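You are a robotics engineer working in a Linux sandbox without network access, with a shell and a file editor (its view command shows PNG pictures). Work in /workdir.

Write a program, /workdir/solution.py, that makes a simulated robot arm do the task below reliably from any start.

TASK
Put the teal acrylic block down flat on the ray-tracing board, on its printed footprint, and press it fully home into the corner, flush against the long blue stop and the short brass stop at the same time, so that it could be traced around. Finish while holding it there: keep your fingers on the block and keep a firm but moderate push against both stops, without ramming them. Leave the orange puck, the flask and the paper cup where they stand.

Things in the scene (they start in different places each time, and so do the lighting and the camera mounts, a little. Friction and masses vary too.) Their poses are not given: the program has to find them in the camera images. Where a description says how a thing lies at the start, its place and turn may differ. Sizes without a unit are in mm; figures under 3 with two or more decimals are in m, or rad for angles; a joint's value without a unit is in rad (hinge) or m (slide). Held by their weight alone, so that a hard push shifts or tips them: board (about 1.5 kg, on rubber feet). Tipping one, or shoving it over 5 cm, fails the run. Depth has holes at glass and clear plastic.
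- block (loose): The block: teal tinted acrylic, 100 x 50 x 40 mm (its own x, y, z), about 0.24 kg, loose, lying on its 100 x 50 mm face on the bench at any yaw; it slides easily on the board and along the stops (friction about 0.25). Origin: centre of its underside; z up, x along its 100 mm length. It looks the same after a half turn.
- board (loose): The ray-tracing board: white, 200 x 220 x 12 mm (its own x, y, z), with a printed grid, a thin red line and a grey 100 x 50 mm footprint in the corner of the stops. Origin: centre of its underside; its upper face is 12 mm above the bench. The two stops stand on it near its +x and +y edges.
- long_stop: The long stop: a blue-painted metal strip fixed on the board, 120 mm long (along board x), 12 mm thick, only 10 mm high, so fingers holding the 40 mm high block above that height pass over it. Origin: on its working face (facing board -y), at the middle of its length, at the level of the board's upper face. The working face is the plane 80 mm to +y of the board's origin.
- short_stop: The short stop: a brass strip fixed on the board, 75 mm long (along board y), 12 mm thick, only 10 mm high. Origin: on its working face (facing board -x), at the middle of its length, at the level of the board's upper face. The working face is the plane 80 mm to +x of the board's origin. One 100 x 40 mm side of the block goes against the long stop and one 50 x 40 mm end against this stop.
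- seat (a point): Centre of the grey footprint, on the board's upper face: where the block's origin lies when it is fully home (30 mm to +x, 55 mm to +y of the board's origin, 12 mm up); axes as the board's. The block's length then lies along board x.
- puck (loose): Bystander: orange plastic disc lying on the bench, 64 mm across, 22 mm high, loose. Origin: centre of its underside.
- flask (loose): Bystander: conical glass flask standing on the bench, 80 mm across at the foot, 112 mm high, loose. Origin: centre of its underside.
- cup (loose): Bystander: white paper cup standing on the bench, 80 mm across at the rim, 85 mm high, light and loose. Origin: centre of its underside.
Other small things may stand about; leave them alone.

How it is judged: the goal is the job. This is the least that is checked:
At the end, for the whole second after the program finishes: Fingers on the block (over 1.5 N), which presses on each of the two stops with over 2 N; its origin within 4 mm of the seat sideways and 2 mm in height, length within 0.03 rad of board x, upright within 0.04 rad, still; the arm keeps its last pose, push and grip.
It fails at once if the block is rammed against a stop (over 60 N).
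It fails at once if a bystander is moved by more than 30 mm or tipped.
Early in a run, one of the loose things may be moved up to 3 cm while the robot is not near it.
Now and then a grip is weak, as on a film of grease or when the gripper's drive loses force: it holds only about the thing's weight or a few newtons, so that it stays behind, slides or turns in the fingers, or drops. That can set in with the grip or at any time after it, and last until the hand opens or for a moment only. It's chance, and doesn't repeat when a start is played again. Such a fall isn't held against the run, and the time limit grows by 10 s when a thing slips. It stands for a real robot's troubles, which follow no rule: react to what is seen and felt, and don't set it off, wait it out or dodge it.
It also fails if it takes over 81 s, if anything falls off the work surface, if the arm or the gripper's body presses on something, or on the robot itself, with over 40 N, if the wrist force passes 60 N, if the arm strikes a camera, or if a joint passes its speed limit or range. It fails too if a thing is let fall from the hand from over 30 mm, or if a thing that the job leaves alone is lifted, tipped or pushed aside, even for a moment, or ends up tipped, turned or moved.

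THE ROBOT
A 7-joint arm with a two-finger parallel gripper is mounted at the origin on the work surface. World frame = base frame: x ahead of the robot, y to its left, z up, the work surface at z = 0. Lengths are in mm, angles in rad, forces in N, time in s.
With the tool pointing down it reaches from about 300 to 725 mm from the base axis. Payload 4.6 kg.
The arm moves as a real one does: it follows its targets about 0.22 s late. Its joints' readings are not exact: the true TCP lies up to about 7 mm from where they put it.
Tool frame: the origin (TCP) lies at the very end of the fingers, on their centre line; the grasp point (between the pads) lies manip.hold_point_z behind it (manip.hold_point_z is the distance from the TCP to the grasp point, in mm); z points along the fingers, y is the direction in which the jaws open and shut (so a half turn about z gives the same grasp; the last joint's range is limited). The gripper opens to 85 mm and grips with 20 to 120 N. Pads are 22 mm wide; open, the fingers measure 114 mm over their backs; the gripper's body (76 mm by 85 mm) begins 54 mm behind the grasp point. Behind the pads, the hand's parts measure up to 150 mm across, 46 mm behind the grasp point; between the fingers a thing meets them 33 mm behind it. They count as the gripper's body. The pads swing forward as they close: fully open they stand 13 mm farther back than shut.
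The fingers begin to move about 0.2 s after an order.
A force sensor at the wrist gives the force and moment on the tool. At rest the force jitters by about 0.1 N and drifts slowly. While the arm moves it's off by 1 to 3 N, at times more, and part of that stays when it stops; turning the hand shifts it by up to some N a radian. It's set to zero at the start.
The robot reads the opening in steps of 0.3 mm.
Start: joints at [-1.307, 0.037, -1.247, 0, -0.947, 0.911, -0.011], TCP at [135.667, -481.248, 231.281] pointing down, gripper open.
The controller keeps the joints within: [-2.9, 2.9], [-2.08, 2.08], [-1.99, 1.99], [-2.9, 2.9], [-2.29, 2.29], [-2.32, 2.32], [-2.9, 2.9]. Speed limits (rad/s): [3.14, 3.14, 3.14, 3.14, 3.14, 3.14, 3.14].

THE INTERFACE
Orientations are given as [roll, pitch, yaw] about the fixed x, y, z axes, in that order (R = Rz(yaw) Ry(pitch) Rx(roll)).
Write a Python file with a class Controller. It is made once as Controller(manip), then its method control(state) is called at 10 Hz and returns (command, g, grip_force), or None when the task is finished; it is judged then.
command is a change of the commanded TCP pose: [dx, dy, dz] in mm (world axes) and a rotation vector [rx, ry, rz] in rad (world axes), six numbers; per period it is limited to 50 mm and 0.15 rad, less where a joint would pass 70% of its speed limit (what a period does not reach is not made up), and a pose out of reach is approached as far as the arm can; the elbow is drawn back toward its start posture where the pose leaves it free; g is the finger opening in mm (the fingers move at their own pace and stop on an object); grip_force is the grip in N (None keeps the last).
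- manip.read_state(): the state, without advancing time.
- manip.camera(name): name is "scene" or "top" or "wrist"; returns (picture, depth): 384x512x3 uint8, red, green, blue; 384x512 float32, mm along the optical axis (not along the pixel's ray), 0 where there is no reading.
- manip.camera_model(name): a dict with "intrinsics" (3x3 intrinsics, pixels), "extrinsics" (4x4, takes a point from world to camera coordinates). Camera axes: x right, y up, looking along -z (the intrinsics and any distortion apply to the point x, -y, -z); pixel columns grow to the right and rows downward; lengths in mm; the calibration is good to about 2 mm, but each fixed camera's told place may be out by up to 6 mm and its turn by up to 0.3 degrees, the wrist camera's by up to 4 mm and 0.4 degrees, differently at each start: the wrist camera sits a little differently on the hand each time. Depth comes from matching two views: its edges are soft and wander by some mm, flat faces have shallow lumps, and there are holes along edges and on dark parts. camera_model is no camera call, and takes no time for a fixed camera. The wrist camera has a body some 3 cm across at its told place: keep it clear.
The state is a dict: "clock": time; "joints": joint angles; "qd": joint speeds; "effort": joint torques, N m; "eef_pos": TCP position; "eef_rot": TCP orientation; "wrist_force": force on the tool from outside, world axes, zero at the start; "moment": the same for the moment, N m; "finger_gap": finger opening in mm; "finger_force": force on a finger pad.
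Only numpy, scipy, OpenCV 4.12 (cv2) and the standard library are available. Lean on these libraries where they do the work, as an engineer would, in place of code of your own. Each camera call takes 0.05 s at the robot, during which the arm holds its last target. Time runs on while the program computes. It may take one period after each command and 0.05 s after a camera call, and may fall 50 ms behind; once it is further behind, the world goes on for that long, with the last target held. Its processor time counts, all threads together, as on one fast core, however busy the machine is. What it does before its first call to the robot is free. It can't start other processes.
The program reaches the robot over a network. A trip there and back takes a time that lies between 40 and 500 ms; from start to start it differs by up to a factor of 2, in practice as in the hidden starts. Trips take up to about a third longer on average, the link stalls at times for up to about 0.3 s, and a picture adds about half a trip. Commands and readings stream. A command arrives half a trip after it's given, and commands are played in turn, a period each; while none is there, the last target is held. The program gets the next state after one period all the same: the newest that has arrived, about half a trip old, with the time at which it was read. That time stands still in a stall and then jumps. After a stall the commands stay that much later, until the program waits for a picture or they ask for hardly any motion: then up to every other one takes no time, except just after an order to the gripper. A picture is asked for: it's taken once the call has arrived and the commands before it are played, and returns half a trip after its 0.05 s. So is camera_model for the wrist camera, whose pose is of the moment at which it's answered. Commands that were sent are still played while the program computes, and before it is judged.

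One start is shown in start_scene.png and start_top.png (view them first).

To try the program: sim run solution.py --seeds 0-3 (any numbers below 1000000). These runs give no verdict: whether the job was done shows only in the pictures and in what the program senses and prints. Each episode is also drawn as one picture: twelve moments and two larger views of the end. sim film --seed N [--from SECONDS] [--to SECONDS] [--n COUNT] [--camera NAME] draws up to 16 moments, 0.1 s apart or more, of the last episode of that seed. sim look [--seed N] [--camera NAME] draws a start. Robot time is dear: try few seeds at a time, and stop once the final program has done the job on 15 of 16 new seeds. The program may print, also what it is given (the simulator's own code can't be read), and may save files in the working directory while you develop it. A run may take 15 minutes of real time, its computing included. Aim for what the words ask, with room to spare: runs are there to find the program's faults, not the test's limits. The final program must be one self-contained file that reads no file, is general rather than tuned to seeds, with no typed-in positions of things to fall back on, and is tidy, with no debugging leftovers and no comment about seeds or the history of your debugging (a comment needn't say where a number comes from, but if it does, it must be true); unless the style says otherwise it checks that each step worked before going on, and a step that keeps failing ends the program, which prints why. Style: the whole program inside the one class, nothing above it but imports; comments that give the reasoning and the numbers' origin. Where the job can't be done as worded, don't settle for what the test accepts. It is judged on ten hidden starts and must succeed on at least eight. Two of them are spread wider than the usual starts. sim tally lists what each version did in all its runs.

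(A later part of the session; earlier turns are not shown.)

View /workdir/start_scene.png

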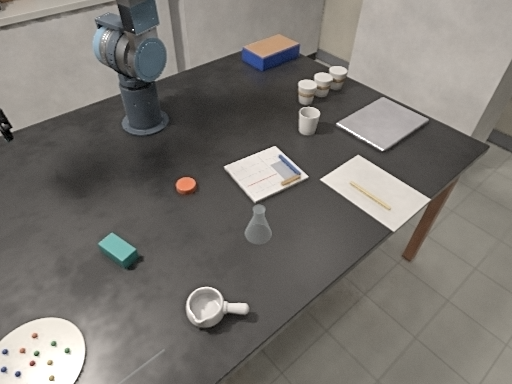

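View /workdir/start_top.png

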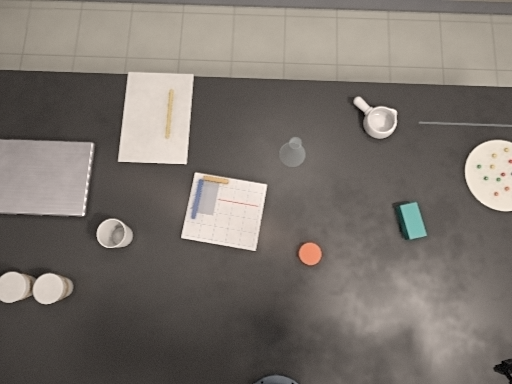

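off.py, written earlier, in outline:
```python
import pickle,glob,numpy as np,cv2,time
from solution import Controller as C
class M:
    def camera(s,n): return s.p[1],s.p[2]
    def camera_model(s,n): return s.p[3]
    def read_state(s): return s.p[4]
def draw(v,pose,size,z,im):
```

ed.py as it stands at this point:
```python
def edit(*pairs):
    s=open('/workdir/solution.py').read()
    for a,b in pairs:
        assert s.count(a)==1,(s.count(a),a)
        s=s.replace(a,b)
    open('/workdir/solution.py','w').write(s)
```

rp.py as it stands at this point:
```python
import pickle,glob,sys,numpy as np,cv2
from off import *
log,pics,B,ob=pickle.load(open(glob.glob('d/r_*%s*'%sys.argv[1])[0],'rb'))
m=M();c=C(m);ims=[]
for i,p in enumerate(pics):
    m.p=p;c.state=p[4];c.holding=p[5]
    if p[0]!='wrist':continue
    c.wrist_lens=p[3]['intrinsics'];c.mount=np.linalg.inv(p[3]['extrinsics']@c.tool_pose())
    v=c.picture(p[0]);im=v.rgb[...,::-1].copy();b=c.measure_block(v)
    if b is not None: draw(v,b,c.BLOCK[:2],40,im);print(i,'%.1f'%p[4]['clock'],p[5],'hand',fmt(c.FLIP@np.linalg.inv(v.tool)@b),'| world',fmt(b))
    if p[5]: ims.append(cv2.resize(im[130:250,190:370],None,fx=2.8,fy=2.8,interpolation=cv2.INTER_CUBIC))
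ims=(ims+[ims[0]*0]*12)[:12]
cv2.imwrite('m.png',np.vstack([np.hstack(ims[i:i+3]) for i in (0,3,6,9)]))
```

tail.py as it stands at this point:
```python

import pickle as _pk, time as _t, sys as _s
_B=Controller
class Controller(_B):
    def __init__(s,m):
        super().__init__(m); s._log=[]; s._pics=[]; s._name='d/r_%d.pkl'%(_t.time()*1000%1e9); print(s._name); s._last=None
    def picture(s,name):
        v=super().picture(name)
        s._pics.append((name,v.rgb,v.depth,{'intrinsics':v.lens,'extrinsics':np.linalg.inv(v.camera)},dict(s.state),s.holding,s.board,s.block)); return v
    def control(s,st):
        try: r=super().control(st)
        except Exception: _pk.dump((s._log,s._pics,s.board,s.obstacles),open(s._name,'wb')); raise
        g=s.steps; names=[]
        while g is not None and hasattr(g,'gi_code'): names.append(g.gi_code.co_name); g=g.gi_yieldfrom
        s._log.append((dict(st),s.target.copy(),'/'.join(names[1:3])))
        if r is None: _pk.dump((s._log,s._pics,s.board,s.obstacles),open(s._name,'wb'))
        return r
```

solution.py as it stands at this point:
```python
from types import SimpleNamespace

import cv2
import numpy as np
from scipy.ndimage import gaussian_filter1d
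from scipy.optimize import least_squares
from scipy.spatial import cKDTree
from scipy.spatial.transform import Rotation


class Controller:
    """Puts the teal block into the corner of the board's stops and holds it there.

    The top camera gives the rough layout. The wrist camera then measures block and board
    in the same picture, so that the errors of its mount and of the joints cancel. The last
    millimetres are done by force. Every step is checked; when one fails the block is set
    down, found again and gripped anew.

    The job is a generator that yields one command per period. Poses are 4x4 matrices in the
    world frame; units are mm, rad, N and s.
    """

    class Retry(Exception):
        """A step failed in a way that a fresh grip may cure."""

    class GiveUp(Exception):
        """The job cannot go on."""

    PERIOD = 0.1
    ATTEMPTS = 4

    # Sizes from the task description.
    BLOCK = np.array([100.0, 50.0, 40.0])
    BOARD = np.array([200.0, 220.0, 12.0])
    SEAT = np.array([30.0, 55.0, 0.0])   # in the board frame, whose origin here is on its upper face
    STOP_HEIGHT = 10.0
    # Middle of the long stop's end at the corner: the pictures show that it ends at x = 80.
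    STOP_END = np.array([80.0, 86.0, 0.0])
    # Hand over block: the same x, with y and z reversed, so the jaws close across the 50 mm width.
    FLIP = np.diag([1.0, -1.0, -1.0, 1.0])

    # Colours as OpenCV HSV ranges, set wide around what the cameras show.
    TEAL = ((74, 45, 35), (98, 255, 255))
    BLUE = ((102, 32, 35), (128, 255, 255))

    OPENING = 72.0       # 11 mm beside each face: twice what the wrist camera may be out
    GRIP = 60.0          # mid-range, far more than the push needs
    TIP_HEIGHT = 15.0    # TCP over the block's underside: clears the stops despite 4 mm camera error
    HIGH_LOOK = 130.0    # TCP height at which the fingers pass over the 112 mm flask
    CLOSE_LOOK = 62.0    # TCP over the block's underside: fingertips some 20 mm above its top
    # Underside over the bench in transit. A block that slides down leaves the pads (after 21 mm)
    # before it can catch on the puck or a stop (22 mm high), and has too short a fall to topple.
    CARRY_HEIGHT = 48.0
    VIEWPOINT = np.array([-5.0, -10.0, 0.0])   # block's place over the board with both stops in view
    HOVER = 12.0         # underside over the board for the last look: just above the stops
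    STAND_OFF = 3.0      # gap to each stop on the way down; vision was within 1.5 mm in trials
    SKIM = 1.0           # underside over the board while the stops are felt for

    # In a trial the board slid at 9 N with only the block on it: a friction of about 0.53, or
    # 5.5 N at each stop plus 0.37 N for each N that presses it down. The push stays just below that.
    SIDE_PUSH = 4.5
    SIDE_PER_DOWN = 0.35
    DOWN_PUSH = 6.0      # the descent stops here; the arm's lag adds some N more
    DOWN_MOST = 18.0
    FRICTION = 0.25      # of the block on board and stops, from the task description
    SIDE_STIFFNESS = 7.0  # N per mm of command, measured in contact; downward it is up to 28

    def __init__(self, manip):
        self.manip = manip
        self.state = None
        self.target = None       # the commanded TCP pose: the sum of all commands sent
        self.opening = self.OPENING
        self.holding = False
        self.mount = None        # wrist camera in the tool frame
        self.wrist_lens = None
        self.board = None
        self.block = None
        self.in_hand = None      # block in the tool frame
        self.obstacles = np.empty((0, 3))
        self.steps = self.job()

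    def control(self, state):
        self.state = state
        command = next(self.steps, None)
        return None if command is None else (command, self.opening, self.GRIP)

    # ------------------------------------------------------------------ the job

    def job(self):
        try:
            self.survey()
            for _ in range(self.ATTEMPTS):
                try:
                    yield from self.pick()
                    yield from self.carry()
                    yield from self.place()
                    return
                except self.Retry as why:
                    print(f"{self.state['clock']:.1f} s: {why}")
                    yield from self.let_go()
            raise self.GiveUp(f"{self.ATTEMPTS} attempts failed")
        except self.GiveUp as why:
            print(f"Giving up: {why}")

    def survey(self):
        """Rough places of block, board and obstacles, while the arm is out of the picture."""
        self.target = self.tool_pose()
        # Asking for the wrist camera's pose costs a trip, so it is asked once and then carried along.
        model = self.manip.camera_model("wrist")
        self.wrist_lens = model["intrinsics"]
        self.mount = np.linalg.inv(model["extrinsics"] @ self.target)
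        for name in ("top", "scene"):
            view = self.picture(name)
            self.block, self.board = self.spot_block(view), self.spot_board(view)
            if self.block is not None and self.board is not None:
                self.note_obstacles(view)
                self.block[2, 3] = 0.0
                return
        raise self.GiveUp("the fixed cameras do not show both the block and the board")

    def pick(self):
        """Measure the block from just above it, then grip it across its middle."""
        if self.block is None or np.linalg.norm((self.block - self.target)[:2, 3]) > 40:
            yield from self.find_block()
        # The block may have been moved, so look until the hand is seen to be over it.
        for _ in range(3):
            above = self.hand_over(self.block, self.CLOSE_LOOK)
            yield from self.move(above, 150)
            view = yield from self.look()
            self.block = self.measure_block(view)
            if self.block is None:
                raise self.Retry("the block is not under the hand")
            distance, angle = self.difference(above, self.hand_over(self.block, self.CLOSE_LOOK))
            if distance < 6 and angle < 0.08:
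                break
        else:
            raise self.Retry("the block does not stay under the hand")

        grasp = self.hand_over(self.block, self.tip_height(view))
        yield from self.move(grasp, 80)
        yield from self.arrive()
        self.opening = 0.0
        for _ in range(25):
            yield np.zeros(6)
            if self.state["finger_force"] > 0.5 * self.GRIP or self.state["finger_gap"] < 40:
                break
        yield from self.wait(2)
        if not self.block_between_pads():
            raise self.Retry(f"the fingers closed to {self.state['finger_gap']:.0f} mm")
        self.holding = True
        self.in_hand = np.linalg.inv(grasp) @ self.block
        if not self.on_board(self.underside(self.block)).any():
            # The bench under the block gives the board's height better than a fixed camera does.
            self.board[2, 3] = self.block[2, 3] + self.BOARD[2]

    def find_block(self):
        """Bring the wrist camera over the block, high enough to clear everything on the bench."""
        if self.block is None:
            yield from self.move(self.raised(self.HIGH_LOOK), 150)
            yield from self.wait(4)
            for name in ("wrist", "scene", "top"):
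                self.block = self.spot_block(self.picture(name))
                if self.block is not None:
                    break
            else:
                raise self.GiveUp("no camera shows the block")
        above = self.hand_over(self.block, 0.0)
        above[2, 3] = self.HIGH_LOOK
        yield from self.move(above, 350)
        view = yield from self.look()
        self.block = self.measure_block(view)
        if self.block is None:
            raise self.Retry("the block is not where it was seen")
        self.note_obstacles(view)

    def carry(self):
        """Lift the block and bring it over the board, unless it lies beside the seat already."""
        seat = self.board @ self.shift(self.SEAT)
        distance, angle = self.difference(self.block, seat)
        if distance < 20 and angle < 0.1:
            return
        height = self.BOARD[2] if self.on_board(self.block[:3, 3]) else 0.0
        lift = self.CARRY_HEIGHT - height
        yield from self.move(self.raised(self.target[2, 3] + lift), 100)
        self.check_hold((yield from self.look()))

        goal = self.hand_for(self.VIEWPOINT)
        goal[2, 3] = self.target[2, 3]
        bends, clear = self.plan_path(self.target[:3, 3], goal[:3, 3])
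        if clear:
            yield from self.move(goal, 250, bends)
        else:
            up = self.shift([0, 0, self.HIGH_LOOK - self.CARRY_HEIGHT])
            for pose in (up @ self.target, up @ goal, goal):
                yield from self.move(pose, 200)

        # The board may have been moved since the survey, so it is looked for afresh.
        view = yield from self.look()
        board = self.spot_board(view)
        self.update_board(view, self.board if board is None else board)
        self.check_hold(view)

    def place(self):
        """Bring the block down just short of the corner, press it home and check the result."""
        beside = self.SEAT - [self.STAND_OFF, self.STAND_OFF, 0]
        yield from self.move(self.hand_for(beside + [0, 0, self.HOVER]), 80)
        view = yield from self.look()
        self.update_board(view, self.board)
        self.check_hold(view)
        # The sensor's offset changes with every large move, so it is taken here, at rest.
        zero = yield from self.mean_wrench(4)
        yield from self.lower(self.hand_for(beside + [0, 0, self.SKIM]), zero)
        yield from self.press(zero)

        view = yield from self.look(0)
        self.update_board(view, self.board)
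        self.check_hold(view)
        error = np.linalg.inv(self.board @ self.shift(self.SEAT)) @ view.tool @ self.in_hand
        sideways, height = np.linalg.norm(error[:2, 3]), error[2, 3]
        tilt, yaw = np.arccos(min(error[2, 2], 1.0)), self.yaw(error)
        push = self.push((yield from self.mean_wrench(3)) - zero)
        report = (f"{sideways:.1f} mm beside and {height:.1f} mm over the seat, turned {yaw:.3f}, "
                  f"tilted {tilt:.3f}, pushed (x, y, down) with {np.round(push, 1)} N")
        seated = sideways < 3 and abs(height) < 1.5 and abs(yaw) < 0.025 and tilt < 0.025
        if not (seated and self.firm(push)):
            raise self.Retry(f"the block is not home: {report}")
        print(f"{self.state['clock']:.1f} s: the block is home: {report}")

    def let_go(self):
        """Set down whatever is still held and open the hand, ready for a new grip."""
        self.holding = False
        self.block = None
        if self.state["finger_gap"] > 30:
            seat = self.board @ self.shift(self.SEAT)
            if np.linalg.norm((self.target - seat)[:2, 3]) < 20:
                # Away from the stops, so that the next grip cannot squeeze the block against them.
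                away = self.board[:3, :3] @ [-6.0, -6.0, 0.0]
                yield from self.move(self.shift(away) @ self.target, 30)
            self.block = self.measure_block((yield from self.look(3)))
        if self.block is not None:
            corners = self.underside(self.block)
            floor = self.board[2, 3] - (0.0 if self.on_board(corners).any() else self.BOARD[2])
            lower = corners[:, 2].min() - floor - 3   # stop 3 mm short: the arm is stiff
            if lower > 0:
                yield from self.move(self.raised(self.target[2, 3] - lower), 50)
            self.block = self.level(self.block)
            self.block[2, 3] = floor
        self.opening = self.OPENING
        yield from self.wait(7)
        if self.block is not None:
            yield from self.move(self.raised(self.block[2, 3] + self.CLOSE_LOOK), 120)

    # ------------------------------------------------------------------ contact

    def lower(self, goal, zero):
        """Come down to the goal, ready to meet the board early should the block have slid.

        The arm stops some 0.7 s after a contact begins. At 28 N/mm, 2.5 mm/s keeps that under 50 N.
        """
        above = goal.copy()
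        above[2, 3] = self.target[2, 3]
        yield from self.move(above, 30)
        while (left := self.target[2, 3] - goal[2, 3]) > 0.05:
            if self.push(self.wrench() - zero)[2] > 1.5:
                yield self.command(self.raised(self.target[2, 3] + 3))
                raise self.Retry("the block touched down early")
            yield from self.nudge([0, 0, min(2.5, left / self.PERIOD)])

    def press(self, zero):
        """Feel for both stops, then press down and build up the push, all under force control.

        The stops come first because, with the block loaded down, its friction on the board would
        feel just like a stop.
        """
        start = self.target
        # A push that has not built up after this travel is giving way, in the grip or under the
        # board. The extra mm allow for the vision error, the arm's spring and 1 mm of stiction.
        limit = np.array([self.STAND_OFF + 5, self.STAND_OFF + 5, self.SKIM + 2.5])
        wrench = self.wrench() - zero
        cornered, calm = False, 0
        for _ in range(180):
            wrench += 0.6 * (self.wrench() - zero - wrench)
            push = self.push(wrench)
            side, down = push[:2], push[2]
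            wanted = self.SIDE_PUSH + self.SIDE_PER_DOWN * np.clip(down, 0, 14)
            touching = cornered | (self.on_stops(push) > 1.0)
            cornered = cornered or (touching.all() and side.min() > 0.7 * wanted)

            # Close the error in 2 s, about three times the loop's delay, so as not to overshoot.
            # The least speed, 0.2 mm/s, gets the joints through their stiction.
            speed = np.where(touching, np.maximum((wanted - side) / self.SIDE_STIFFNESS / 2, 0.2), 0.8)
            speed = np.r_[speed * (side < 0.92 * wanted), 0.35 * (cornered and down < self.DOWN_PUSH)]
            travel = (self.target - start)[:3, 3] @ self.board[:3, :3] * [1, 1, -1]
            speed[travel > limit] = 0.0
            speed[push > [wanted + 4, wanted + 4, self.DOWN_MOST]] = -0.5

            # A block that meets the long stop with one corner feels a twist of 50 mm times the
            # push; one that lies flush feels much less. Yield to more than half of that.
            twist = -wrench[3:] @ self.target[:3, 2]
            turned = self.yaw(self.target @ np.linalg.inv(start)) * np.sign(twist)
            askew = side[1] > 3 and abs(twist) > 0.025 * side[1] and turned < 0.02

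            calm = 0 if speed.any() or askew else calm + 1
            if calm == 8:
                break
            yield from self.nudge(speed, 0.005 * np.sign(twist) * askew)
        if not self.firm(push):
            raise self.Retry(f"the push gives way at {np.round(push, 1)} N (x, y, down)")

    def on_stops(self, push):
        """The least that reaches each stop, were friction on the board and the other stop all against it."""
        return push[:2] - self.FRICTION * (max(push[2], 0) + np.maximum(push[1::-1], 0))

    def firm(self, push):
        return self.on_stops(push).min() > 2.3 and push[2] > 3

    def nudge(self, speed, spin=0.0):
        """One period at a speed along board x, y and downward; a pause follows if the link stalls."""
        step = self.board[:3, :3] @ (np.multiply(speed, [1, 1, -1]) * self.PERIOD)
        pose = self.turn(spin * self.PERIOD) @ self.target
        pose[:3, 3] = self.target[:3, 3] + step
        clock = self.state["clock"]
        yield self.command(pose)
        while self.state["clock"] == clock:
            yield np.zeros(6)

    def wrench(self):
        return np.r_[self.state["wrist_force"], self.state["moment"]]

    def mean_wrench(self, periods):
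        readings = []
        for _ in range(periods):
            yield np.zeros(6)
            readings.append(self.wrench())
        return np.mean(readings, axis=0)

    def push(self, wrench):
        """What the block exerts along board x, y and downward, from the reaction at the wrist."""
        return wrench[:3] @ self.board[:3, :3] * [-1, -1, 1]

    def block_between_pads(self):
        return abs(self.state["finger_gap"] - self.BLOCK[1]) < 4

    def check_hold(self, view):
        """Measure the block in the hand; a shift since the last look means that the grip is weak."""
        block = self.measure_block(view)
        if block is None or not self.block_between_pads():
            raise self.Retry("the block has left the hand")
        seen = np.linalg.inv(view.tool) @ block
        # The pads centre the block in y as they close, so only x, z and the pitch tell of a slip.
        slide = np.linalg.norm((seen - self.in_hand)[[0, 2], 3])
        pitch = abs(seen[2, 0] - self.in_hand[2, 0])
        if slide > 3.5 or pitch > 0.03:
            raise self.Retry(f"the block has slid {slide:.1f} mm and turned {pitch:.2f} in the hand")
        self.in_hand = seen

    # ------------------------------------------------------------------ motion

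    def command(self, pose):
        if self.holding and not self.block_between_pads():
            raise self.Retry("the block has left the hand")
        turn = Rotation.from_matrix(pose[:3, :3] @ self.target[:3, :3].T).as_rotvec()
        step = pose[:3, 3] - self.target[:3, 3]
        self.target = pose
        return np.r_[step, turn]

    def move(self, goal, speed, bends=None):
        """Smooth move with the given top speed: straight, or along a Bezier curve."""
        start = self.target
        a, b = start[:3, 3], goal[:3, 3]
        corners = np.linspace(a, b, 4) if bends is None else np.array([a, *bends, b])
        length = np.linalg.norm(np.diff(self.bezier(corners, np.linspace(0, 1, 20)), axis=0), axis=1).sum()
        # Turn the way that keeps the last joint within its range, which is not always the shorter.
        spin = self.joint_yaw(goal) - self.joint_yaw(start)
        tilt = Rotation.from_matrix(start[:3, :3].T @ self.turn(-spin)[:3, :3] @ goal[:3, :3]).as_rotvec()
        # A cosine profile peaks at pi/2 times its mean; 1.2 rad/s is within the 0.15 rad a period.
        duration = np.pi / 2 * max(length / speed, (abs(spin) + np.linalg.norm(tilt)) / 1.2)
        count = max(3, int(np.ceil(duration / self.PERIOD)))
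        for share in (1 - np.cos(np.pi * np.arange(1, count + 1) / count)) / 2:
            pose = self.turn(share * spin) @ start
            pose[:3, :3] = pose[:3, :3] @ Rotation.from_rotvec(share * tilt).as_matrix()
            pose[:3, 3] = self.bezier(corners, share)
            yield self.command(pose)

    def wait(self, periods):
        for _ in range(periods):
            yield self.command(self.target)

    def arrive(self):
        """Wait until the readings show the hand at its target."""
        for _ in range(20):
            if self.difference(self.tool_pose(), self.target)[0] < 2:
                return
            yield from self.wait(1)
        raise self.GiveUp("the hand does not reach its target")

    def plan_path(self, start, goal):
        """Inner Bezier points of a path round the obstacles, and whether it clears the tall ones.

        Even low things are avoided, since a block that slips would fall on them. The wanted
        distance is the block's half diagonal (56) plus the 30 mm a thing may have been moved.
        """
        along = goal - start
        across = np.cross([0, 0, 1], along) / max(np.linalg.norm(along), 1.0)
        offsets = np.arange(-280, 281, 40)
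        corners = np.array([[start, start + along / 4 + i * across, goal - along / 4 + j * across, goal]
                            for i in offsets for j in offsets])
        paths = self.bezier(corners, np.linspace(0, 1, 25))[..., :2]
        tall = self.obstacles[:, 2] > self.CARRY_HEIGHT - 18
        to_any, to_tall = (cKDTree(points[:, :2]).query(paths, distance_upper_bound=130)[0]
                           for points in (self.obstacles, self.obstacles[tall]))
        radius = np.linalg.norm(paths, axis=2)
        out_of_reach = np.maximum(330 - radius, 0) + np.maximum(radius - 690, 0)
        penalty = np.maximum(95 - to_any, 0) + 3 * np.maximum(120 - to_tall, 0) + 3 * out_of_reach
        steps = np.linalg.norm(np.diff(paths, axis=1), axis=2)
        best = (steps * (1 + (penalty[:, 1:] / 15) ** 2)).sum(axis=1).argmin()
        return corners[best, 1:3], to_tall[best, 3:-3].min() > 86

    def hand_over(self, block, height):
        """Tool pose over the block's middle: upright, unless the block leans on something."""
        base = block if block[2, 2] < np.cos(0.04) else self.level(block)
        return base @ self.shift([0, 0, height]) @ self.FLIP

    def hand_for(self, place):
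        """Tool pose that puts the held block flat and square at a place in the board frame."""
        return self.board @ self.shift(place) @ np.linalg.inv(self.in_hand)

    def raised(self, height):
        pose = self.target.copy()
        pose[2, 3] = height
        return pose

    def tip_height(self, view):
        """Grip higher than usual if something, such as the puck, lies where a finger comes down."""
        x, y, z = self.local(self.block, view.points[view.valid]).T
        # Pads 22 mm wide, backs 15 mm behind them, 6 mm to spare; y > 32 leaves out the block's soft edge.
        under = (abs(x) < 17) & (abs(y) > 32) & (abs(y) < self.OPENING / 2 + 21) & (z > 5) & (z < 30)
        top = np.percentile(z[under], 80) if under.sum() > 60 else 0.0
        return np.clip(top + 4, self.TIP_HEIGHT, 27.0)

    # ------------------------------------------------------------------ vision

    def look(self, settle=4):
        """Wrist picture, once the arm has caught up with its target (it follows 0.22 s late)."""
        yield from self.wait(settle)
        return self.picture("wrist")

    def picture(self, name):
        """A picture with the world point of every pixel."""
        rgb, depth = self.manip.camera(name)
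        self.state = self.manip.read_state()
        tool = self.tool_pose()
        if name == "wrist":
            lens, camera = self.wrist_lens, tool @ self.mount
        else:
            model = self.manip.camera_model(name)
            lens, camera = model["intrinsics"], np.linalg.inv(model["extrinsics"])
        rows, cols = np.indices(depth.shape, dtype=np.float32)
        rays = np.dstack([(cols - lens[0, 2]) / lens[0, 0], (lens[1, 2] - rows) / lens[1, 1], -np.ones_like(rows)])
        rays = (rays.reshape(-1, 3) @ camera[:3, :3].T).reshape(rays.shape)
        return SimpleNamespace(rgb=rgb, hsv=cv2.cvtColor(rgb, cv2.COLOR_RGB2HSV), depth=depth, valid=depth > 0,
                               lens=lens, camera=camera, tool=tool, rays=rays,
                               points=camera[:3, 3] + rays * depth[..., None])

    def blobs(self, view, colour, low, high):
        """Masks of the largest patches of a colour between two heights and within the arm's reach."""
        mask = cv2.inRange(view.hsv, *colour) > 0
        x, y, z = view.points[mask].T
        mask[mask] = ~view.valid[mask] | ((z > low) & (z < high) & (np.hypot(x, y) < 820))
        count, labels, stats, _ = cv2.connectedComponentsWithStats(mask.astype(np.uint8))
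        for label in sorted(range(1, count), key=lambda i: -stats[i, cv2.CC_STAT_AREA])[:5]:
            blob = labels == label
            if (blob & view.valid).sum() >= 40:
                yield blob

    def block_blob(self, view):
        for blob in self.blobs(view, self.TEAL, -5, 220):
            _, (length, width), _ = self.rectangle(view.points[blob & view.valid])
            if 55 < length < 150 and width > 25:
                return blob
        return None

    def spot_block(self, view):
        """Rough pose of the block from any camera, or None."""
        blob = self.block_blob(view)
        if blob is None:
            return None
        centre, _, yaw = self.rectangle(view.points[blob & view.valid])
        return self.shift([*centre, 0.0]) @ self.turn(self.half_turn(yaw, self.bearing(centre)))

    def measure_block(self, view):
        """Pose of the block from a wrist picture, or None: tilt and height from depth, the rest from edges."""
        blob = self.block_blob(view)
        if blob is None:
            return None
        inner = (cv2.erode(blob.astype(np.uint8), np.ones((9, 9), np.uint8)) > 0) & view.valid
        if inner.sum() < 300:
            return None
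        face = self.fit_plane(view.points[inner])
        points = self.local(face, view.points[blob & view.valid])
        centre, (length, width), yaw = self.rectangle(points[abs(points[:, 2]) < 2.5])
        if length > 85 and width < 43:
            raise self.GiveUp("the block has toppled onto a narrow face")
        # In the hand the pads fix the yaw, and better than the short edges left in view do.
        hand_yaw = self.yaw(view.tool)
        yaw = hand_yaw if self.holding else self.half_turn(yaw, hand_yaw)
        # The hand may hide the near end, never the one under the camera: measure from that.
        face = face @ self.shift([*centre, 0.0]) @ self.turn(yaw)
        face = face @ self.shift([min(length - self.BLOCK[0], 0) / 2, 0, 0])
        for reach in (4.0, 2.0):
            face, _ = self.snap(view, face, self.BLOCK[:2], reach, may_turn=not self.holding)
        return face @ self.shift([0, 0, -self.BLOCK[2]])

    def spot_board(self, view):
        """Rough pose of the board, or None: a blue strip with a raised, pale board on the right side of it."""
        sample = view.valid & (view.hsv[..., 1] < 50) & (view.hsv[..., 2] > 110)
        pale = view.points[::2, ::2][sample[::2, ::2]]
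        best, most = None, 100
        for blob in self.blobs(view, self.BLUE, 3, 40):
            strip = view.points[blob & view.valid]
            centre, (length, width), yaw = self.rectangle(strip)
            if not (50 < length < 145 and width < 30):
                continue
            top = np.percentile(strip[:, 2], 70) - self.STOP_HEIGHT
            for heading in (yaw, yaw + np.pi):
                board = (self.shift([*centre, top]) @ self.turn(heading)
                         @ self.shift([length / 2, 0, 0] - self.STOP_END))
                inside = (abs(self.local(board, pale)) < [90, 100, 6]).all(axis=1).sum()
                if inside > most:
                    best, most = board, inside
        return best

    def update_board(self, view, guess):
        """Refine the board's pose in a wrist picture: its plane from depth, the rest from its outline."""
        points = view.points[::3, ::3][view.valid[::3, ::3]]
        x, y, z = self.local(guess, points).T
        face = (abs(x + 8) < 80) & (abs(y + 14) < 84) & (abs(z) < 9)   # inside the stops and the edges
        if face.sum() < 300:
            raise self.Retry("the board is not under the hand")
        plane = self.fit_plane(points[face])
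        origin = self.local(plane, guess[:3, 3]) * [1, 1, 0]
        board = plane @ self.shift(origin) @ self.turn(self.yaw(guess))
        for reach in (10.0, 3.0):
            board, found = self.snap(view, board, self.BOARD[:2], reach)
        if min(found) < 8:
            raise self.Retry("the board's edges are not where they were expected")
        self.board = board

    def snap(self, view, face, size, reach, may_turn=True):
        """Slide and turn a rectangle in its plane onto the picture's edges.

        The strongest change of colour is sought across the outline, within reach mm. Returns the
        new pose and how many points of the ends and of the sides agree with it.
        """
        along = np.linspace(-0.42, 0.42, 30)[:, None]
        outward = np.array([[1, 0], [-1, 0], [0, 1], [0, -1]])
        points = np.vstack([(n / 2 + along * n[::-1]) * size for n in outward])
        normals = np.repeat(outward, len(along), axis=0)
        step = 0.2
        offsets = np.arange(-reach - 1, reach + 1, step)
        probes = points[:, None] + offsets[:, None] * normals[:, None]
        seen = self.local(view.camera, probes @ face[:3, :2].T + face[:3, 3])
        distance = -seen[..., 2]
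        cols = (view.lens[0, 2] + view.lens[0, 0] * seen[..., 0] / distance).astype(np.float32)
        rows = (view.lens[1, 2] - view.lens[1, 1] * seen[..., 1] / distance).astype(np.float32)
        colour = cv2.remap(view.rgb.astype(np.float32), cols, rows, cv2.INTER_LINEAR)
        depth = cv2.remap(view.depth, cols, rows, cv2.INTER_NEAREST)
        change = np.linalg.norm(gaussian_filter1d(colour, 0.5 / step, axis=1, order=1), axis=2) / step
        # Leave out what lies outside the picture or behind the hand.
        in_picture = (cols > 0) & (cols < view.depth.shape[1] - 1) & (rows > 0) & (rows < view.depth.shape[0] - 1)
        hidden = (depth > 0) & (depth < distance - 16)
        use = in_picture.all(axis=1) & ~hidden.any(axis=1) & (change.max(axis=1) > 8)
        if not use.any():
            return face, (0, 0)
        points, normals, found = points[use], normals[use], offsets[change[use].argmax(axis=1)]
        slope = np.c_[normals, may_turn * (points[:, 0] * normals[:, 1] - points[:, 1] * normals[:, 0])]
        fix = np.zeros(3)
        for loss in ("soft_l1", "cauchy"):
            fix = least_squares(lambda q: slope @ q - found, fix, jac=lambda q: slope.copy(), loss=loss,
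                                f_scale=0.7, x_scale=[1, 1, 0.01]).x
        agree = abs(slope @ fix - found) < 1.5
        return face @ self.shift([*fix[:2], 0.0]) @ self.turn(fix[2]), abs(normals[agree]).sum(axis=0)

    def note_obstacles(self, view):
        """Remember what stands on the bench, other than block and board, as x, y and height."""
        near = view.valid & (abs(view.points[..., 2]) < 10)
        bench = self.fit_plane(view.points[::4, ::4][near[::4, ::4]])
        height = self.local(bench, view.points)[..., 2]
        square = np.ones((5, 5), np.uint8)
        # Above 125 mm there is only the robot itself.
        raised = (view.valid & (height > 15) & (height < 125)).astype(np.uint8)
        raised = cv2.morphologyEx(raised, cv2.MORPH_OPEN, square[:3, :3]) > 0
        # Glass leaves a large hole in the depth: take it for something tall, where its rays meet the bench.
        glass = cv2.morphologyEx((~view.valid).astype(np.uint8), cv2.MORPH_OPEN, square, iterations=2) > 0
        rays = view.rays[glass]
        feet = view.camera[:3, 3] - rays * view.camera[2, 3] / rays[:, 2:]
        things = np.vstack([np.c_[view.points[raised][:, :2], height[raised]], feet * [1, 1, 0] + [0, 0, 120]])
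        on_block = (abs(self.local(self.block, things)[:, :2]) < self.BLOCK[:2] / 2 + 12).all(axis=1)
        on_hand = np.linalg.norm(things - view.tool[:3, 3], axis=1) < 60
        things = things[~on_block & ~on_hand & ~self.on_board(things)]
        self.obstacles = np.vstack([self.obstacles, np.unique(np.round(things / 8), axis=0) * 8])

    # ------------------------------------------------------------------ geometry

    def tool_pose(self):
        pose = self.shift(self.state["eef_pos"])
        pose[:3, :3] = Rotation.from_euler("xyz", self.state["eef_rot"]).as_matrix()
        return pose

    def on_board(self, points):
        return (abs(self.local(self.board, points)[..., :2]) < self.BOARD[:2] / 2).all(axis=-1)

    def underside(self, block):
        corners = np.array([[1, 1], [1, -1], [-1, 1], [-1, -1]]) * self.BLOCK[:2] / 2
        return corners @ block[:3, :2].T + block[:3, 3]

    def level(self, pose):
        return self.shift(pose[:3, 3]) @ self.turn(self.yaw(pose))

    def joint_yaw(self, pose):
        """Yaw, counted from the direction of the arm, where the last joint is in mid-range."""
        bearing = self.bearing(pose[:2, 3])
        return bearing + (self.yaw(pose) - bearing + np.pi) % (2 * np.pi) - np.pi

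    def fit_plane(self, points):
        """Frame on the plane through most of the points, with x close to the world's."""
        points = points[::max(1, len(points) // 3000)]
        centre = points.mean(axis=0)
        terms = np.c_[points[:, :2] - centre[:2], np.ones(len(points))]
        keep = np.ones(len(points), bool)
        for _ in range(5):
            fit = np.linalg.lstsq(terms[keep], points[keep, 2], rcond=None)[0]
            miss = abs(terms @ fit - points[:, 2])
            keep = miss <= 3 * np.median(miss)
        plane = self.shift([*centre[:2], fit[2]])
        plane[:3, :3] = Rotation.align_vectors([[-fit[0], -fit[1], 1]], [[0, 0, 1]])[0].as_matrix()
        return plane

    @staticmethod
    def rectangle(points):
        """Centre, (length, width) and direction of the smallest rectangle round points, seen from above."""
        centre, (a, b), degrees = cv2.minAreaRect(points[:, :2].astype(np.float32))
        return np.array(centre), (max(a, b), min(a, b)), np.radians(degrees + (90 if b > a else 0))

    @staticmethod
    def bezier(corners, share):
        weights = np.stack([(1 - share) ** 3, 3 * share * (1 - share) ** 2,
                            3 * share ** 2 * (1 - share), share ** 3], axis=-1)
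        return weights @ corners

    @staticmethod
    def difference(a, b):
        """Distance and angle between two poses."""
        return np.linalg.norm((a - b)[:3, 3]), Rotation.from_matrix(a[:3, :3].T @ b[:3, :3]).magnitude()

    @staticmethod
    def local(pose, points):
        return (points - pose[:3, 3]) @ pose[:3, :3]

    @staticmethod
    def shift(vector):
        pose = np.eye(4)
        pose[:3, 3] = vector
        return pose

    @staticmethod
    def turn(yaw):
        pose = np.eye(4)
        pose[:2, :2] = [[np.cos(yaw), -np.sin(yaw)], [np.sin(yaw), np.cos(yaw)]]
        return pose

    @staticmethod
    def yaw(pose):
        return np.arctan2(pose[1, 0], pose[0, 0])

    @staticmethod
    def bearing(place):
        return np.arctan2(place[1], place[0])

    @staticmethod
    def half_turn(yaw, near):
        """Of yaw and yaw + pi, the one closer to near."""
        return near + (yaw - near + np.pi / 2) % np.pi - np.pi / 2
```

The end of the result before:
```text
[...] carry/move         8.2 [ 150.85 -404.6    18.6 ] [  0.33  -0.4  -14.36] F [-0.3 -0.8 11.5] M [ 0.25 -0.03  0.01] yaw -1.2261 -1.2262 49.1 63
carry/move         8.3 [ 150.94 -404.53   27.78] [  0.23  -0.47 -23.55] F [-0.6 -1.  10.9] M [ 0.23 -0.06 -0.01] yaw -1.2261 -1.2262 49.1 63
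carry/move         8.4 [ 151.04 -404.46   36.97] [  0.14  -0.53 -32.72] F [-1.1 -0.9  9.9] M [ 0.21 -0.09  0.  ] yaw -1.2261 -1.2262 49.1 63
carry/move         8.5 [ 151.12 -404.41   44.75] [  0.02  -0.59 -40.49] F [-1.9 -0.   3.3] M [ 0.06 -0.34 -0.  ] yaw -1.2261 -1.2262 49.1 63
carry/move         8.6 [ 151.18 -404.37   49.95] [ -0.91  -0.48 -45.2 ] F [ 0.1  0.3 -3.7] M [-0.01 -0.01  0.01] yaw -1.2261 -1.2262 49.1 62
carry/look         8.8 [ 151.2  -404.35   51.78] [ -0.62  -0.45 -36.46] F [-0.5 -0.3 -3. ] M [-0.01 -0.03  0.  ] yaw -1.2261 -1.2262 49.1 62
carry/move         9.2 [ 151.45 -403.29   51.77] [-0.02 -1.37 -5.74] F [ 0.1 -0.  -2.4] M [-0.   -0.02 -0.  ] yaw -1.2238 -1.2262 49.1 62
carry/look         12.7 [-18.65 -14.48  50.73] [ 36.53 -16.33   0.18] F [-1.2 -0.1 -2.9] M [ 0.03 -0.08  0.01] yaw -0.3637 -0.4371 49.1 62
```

```bash
cd /workdir; cat > pr.py <<'E'
import pickle,glob,sys,numpy as np,cv2
from off import *
np.set_printoptions(precision=1,suppress=True,linewidth=250)
rows=[]
for f in sorted(glob.glob('d/r_*')):
  log,pics,B,ob=pickle.load(open(f,'rb'));m=M();c=C(m);n=0;print(f)
  for i,p in enumerate(pics):
    m.p=p;c.state=p[4];c.holding=p[5]
    if not p[5]:continue
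    n+=1
    if n>5 or (n>1 and '3156' in f):break
    c.wrist_lens=p[3]['intrinsics'];c.mount=np.linalg.inv(p[3]['extrinsics']@c.tool_pose())
    v=c.picture(p[0]);b=c.measure_block(v);h=c.FLIP@np.linalg.inv(v.tool)@b
    face=b@c.shift([-h[0,3],0,40])
    X,Y=np.meshgrid(np.arange(42,60,0.5),np.arange(-15,15,0.5));P=np.dstack([X,Y,0*X])@face[:3,:3].T+face[:3,3]
    q=c.local(v.camera,P);d=-q[...,2];cols=(v.lens[0,2]+v.lens[0,0]*q[...,0]/d).astype('f');rw=(v.lens[1,2]-v.lens[1,1]*q[...,1]/d).astype('f')
    col=cv2.remap(v.rgb.astype('f'),cols,rw,1);D=cv2.remap(v.depth,cols,rw,0);dd=np.where(D>0,D-d,np.nan)
    ch=np.linalg.norm(np.gradient(col.mean(0),axis=0),axis=1)*2
    print(i,'x=%.1f'%(50+h[0,3]));print('  ch',ch.round().astype(int));print('  dz',np.nan_to_num(np.nanmedian(dd,0),nan=-1).round().astype(int))
print('     ',np.arange(42,60,0.5).astype(int))
E
python3 pr.py 2>/dev/null
```

```text
d/r_217649803.pkl
3 x=49.4
  ch [ 1  1  0  0  0  0  1  1  2  1  5 16 19 21 45 57 35 15  8  4  2  5  6 16 32 28 11  4  4  4  3  3  2  0  1  1]
  dz [ 0  0  0  0  0  0  0  0  0  0  0  0  0  0  1  3  6  9 12 15 19 23 27 42 81 87 87 87 87 87 86 86 86 86 86 86]
4 x=49.8
  ch [ 1  1  0  1  1  0  1  1  1  1  5 21 28 17 16 27 30 21 14 10  5  1  4 29 47 31  7  2  2  9 12 11  8  6  4  3]
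  dz [ 0  0  0  0  0  0  0  0  0  0  0  0  0  1  1  3  6  9 12 16 19 23 27 31 71 76 76 76 76 76 75 75 75 75 75 75]
5 x=48.6
  ch [ 0  0  0  0  0  1  1  1  1  1  7 23 29 27 29 24 18 12  5  5  9 14 20 25 28 12 20 36 28 14 20 51 71 34  9 12]
  dz [ 0  0  0  0  0  0  0  0  0  0  0  0  0  1  2  3  6  9 12 16 20 23 27 37 51 53 53 53 53 53 51 44 43 43 43 43]
6 x=48.5
  ch [ 1  1  0  0  1  1  0  1  1  1  5 21 35 30 30 30 21 15  8 10 17 29 34 10 58 59 27 13 13 16 15 11  5  2  4  6]
  dz [ 0  0  0  0  0  0  0  0  0  0  0  0  0  1  1  2  4  7 13 16 20 23 27 30 30 30 30 30 30 30 30 30 30 30 30 30]
d/r_217649839.pkl
3 x=49.4
  ch [ 1  2  2  1  1  1  4  6  9 13 10 12 34 37 44 57 39 12  3  2  2  4  6  9 10  8  6  4  3  4  4  4  2  1  1  1]
  dz [ 0  0  0  0  0  0  0  0  0  0  0  0  0  1  1  2  5  7 11 14 22 26 31 39 81 86 87 87 86 87 86 86 86 86 86 86]
4 x=49.4
  ch [ 4  3  3  3  3  3  4  5  7 10  6 10 21  7 46 57 28  5  2  2  3  4  8 13 13 42 31  7  2  6  6  3  1  0  0  0]
  dz [ 0  0  0  0  0  0  0  0  0  0  0  0  0  1  1  2  5  7 11 14 21 26 31 42 71 75 75 75 75 75 75 75 75 75 74 74]
5 x=48.6
  ch [ 4  2  2  3  4  2  3  5  6 10  5 11 25 22 14 13 18 12  4  5  7  4 18 31 33 21  9  7  9  7 35 52 31  9  5  5]
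  dz [ 0  0  0  0  0  0  0  0  0  0  0  0  0  1  1  2  5  8 11 15 21 26 30 38 51 53 53 53 53 53 52 48 44 43 43 43]
6 x=48.9
  ch [ 3  3  2  3  3  2  2  4  6  8  7  5 18 20 17 14 11  8  7 10 12 15 10 10 13  4  3  8  6  8 13  6  2  6 11 12]
  dz [ 0  0  0  0  0  0  0  0  0  0  0  0  0  1  1  2  5  8 11 14 18 25 29 30 30 30 30 30 30 30 30 30 30 30 30 30]
d/r_217833156.pkl
3 x=54.1
  ch [  1   1   1   1   1   2   3   4   6   6   9  19  25  18   5  22  18  10  11  11   5   3   9  53 109  92  28   9   9   6   3   4   3   2   2   1]
  dz [ 0  0  0  0  0  0  0  0  0  0  0  0  0  0  1  2  4  6 10 14 17 22 30 39 80 86 87 87 87 86 86 86 86 86 86 86]
d/r_217833294.pkl
3 x=48.8
  ch [ 7  6  7  7  5  3  4  5  7  3 19 32 37 68 82 42  8  4  2  2  3  6 25 42 30  9  3  1  2  2  2  0  0  0  2  1]
  dz [ 0  0  0  0  0  0  0  0  0  0  0  0  0  1  2  6  9 12 15 19 22 26 31 81 87 87 87 86 86 86 86 86 86 86 86 86]
4 x=49.0
  ch [ 2  2  2  1  2  3  3  4  4  2  5 11 25 45 54 37 11  3  2  2  2  4 19 36 30 11 37 63 52  1 56 69 41 12  5  4]
  dz [ 0  0  0  0  0  0  0  0  0  0  0  1  0  1  2  4  9 11 15 18 21 25 30 37 75 75 75 75 74 75 75 74 74 74 74 74]
5 x=52.9
  ch [ 1  2  2  1  1  3  2  2  3  4  7  6  9 14 18 28 21  9  3  5 10 17 18  6  2  1  4  3  6 11 15 30 27 10  8  6]
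  dz [ 0  0  0  0  0  0  0  0  0  0  0  1  1  1  2  4  8 11 15 18 22 26 30 48 52 53 53 52 52 52 51 44 43 42 42 43]
8 x=48.7
  ch [ 2  2  1  0  1  2  2  2  4  7  7 10 15 24 23  9  3  5  5 10 18 18  5  6  4  2  3  5 13 14 35 42 11 12  3  5]
  dz [ 0  0  0  0  0  0  0  0  0  0  0  1  1  3  5  8 11 14 18 21 25 32 38 49 51 51 51 50 51 49 43 41 41 41 41 41]
9 x=52.6
  ch [ 2  2  2  0  2  3  1  2  5  8  7 10 14 18 20 11  7 10 14 18 10 27 34  6 19  4  8 10  9  8  5  1  2  4 11 16]
  dz [ 0  0  0  0  0  0  0  0  0  0  0  1  1  3  6  8 11 14 17 21 24 29 30 30 30 30 30 30 30 30 30 30 30 30 30 30]
      [42 42 43 43 44 44 45 45 46 46 47 47 48 48 49 49 50 50 51 51 52 52 53 53 54 54 55 55 56 56 57 57 58 58 59 59]
```

```bash
cd /workdir; python3 - <<'E'
from ed import edit
s=open('solution.py').read()
def seg(a,b): i=s.index(a); return s[i:s.index(b,i)]
edit((seg('    def let_go','    # ------------------------------------------------------------------ contact'),'''    def let_go(self):
        """Set down whatever is still held and open the hand, ready for a new grip."""
        self.block = None
        if self.holding:
            try:
                self.block = yield from self.set_down()
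            except self.Retry as why:
                print(f"{self.state['clock']:.1f} s: {why}")
        self.holding = False
        self.opening, self.grip = self.OPENING, self.SOFT_GRIP
        if self.block is None:
            # The fingers may have shut above a fallen block: back off at once.
            yield self.command(self.raised(self.target[2, 3] + 15))
            yield from self.wait(4)
        else:
            yield from self.wait(7)
            yield from self.move(self.raised(self.block[2, 3] + self.CLOSE_LOOK), 120)

    def set_down(self):
        """Lower the block, however it hangs, onto what is under it. Returns where it will lie."""
        seat = self.board @ self.shift(self.SEAT)
        if np.linalg.norm((self.target - seat)[:2, 3]) < 20:
            # Away from the stops, so that the next grip cannot squeeze the block against them.
            away = self.board[:3, :3] @ [-6.0, -6.0, 0.0]
            yield from self.move(self.shift(away) @ self.target, 30)
        block = self.measure_block((yield from self.look(3)))
        if block is None:
            raise self.Retry("the block is out of sight")
        corners = self.underside(block)
        floor = self.board[2, 3] - (0.0 if self.on_board(corners).any() else self.BOARD[2])
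        descent = corners[:, 2].min() - floor - 3   # stop 3 mm short: the arm is stiff
        if descent > 0:
            yield from self.move(self.raised(self.target[2, 3] - descent), 40)
        block = self.level(block)
        block[2, 3] = floor
        return block

'''),
(seg('        self.opening = 0.0\n','        if not self.block_between_pads():\n            raise self.Retry(f"the fingers'),'''        # The pads swing forward as they close and would drive the block into the bench, so they
        # close softly and only then take the full grip.
        self.opening = 0.0
        for _ in range(20):
            yield from self.wait(1)
            if self.state["finger_gap"] < self.BLOCK[1] + 1.5:
                break
        self.grip = self.GRIP
        yield from self.wait(5)
'''),
(seg('        height = self.BOARD[2] if self.on_board','        bends, clear'),'''        # A weak grip shows in a short lift, from which the block is still safely set down.
        yield from self.move(self.raised(self.target[2, 3] + self.HOVER), 50)
        self.check_hold((yield from self.look()))

        goal = self.hand_for(self.VIEWPOINT + [0, 0, self.CARRY_HEIGHT - self.BOARD[2]])
        yield from self.move(self.raised(goal[2, 3]), 100)
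'''),
('''        self.check_hold((yield from self.look()))
''','''        self.check_hold((yield from self.look()))
''') if 0 else ('(command, self.opening, self.GRIP)','(command, self.opening, self.grip)'),
('''        self.opening = self.OPENING
        self.holding = False
        self.mount''','''        self.opening, self.grip = self.OPENING, self.SOFT_GRIP
        self.holding = False
        self.mount'''),
('''    GRIP = 60.0 ''','''    SOFT_GRIP = 20.0     # the gripper's least
    GRIP = 60.0 '''),
('''        if self.holding and not self.block_between_pads():
            raise''','''        """The step that takes the commanded pose to the given one. Also watches for a lost block."""
        if self.holding and not self.block_between_pads():
            self.holding = False
            raise'''),
('''        if block is None or not self.block_between_pads():
            raise self.Retry("the block has left the hand")
''','''        if block is None or not self.block_between_pads():
            raise self.Retry("the block is not seen in the hand")
'''),
('slide > 3.5 or pitch > 0.03','slide > 3.5 or pitch > 0.04'),
('''may_turn=not self.holding)
''','''may_turn=not self.holding)
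        if self.holding:
            # From so near, the end face mirrors its surroundings and either of its edges may be
            # the stronger one. Its depth is not ambiguous.
            x, y, z = self.local(face, view.points[view.valid]).T
            end = (abs(x - self.BLOCK[0] / 2) < 10) & (abs(y) < 16) & (z < -6) & (z > -24)
            if end.sum() > 40:
                face = face @ self.shift([np.median(x[end]) - self.BLOCK[0] / 2, 0, 0])
'''),
('    SKIM = 1.0 ','    SKIM = 0.8 '),
('    DOWN_PUSH = 6.0      # the descent stops here; the arm\'s lag adds some N more','    DOWN_PUSH = 8.0      # twice what friction on the stops can carry, so the block lies on the board'),
('0.35 * (cornered and','0.5 * (cornered and'),
('self.SKIM + 2.5]','self.SKIM + 3.5]'),
)
E
python3 - <<'E'
s=open('/workdir/tail.py').read()
s=s.replace("'d/r_%d.pkl'%(_t.time()*1000%1e9)","'d/r_%s.pkl'%__import__('os').urandom(3).hex()")
s=s.replace("        g=s.steps;","        w=s.holding and st['finger_force']<45\n        if w and not s._last: print('  [low finger force] %.1f s %.1f N gap %.1f'%(st['clock'],st['finger_force'],st['finger_gap']))\n        s._last=w\n        g=s.steps;")
open('/workdir/tail.py','w').write(s)
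E
for f in 217833156 217833294 217649803; do python3 rp.py $f | grep True | cut -c1-90; done;  cat solution.py tail.py > dev.py; sim run dev.py --seeds 3-6
```

```text
3 9.1 True hand [ -0.462   0.217 -15.04 ] yaw 0.0000 n [0.001 0.008] | world [ 562.916 -32
6 17.4 True hand [ -0.09    0.282 -15.558] yaw -0.0000 n [0.001 0.005] | world [ 563.13  -
9 25.6 True hand [ -0.446   0.208 -15.515] yaw 0.0000 n [-0.     0.008] | world [ 563.367 
12 33.9 True hand [ -0.428   0.28  -15.553] yaw -0.0000 n [0.001 0.006] | world [ 563.55  
3 9.7 True hand [ -1.308   0.855 -14.556] yaw -0.0000 n [-0.009 -0.009] | world [ 558.676 
4 13.7 True hand [ -1.167   1.108 -14.557] yaw -0.0001 n [-0.01  -0.008] | world [523.015 
5 16.3 True hand [ -1.226   1.029 -14.584] yaw -0.0000 n [-0.01  -0.008] | world [587.14  
8 24.5 True hand [ -1.779   0.977 -15.824] yaw -0.0000 n [-0.011 -0.007] | world [587.403 
9 45.6 True hand [ -1.748   0.969 -15.786] yaw -0.0000 n [-0.011 -0.005] | world [592.83  
12 53.4 True hand [ -2.478   0.94  -15.703] yaw -0.0000 n [-0.009 -0.006] | world [586.71 
13 69.5 True hand [ -2.915   0.836 -15.757] yaw -0.0000 n [-0.003 -0.003] | world [592.827
3 8.6 True hand [ -0.851  -0.031 -15.227] yaw 0.0001 n [-0.011  0.009] | world [ 586.437 -
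4 12.5 True hand [ -0.843  -0.394 -15.183] yaw 0.0001 n [-0.012  0.008] | world [420.994  
5 15.2 True hand [ -0.92   -0.048 -15.187] yaw 0.0001 n [-0.01   0.008] | world [480.011 1
6 29.1 True hand [ -0.856  -0.18  -15.164] yaw 0.0001 n [-0.014  0.01 ] | world [484.978 1
seed 3: ran (46.31 s)
  peaks (forces smoothed over 0.04 s; joint_speed as a share of its limit): {'wrist_N': 24.16, 'joint_speed': 0.23}
  printed:
    d/r_5676a6.pkl
    14.3 s: the block is not seen in the hand
    15.0 s: the block is out of sight
    44.8 s: the block is home: 0.7 mm beside and 0.1 mm over the seat, turned 0.006, tilted 0.001, pushed (x, y, down) with [ 8.8  8.9 12.9] N
seed 4: ran (36.75 s)
  peaks (forces smoothed over 0.04 s; joint_speed as a share of its limit): {'wrist_N': 20.43, 'joint_speed': 0.19}
  printed:
    d/r_d2a247.pkl
    35.1 s: the block is home: 0.7 mm beside and -0.1 mm over the seat, turned 0.000, tilted 0.005, pushed (x, y, down) with [ 9.9 11.5 16.4] N
seed 5: ran (35.19 s)
  peaks (forces smoothed over 0.04 s; joint_speed as a share of its limit): {'wrist_N': 19.35, 'joint_speed': 0.28}
  printed:
    d/r_cf4180.pkl
    33.6 s: the block is home: 0.8 mm beside and -0.1 mm over the seat, turned 0.006, tilted 0.002, pushed (x, y, down) with [10.4 10.3 15.1] N
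seed 6: ran (74.86 s)
  peaks (forces smoothed over 0.04 s; joint_speed as a share of its limit): {'wrist_N': 21.19, 'joint_speed': 0.25}
  printed:
    d/r_6735f6.pkl
    38.9 s: the push gives way at [ 6.8  7.4 11. ] N (x, y, down)
      [low finger force] 45.1 s 11.1 N gap 49.7
    46.1 s: the block has slid 11.8 mm and turned 0.00 in the hand
    73.4 s: the block is home: 0.6 mm beside and -0.0 mm over the seat, turned 0.002, tilted 0.001, pushed (x, y, down) with [ 9.4  9.5 15.7] N
seed 3 drawn, picture: /workdir/pics/film_14_3.png
seed 4 drawn, picture: /workdir/pics/film_14_4.png
seed 5 drawn, picture: /workdir/pics/film_14_5.png
seed 6 drawn, picture: /workdir/pics/film_14_6.png
4 run
```

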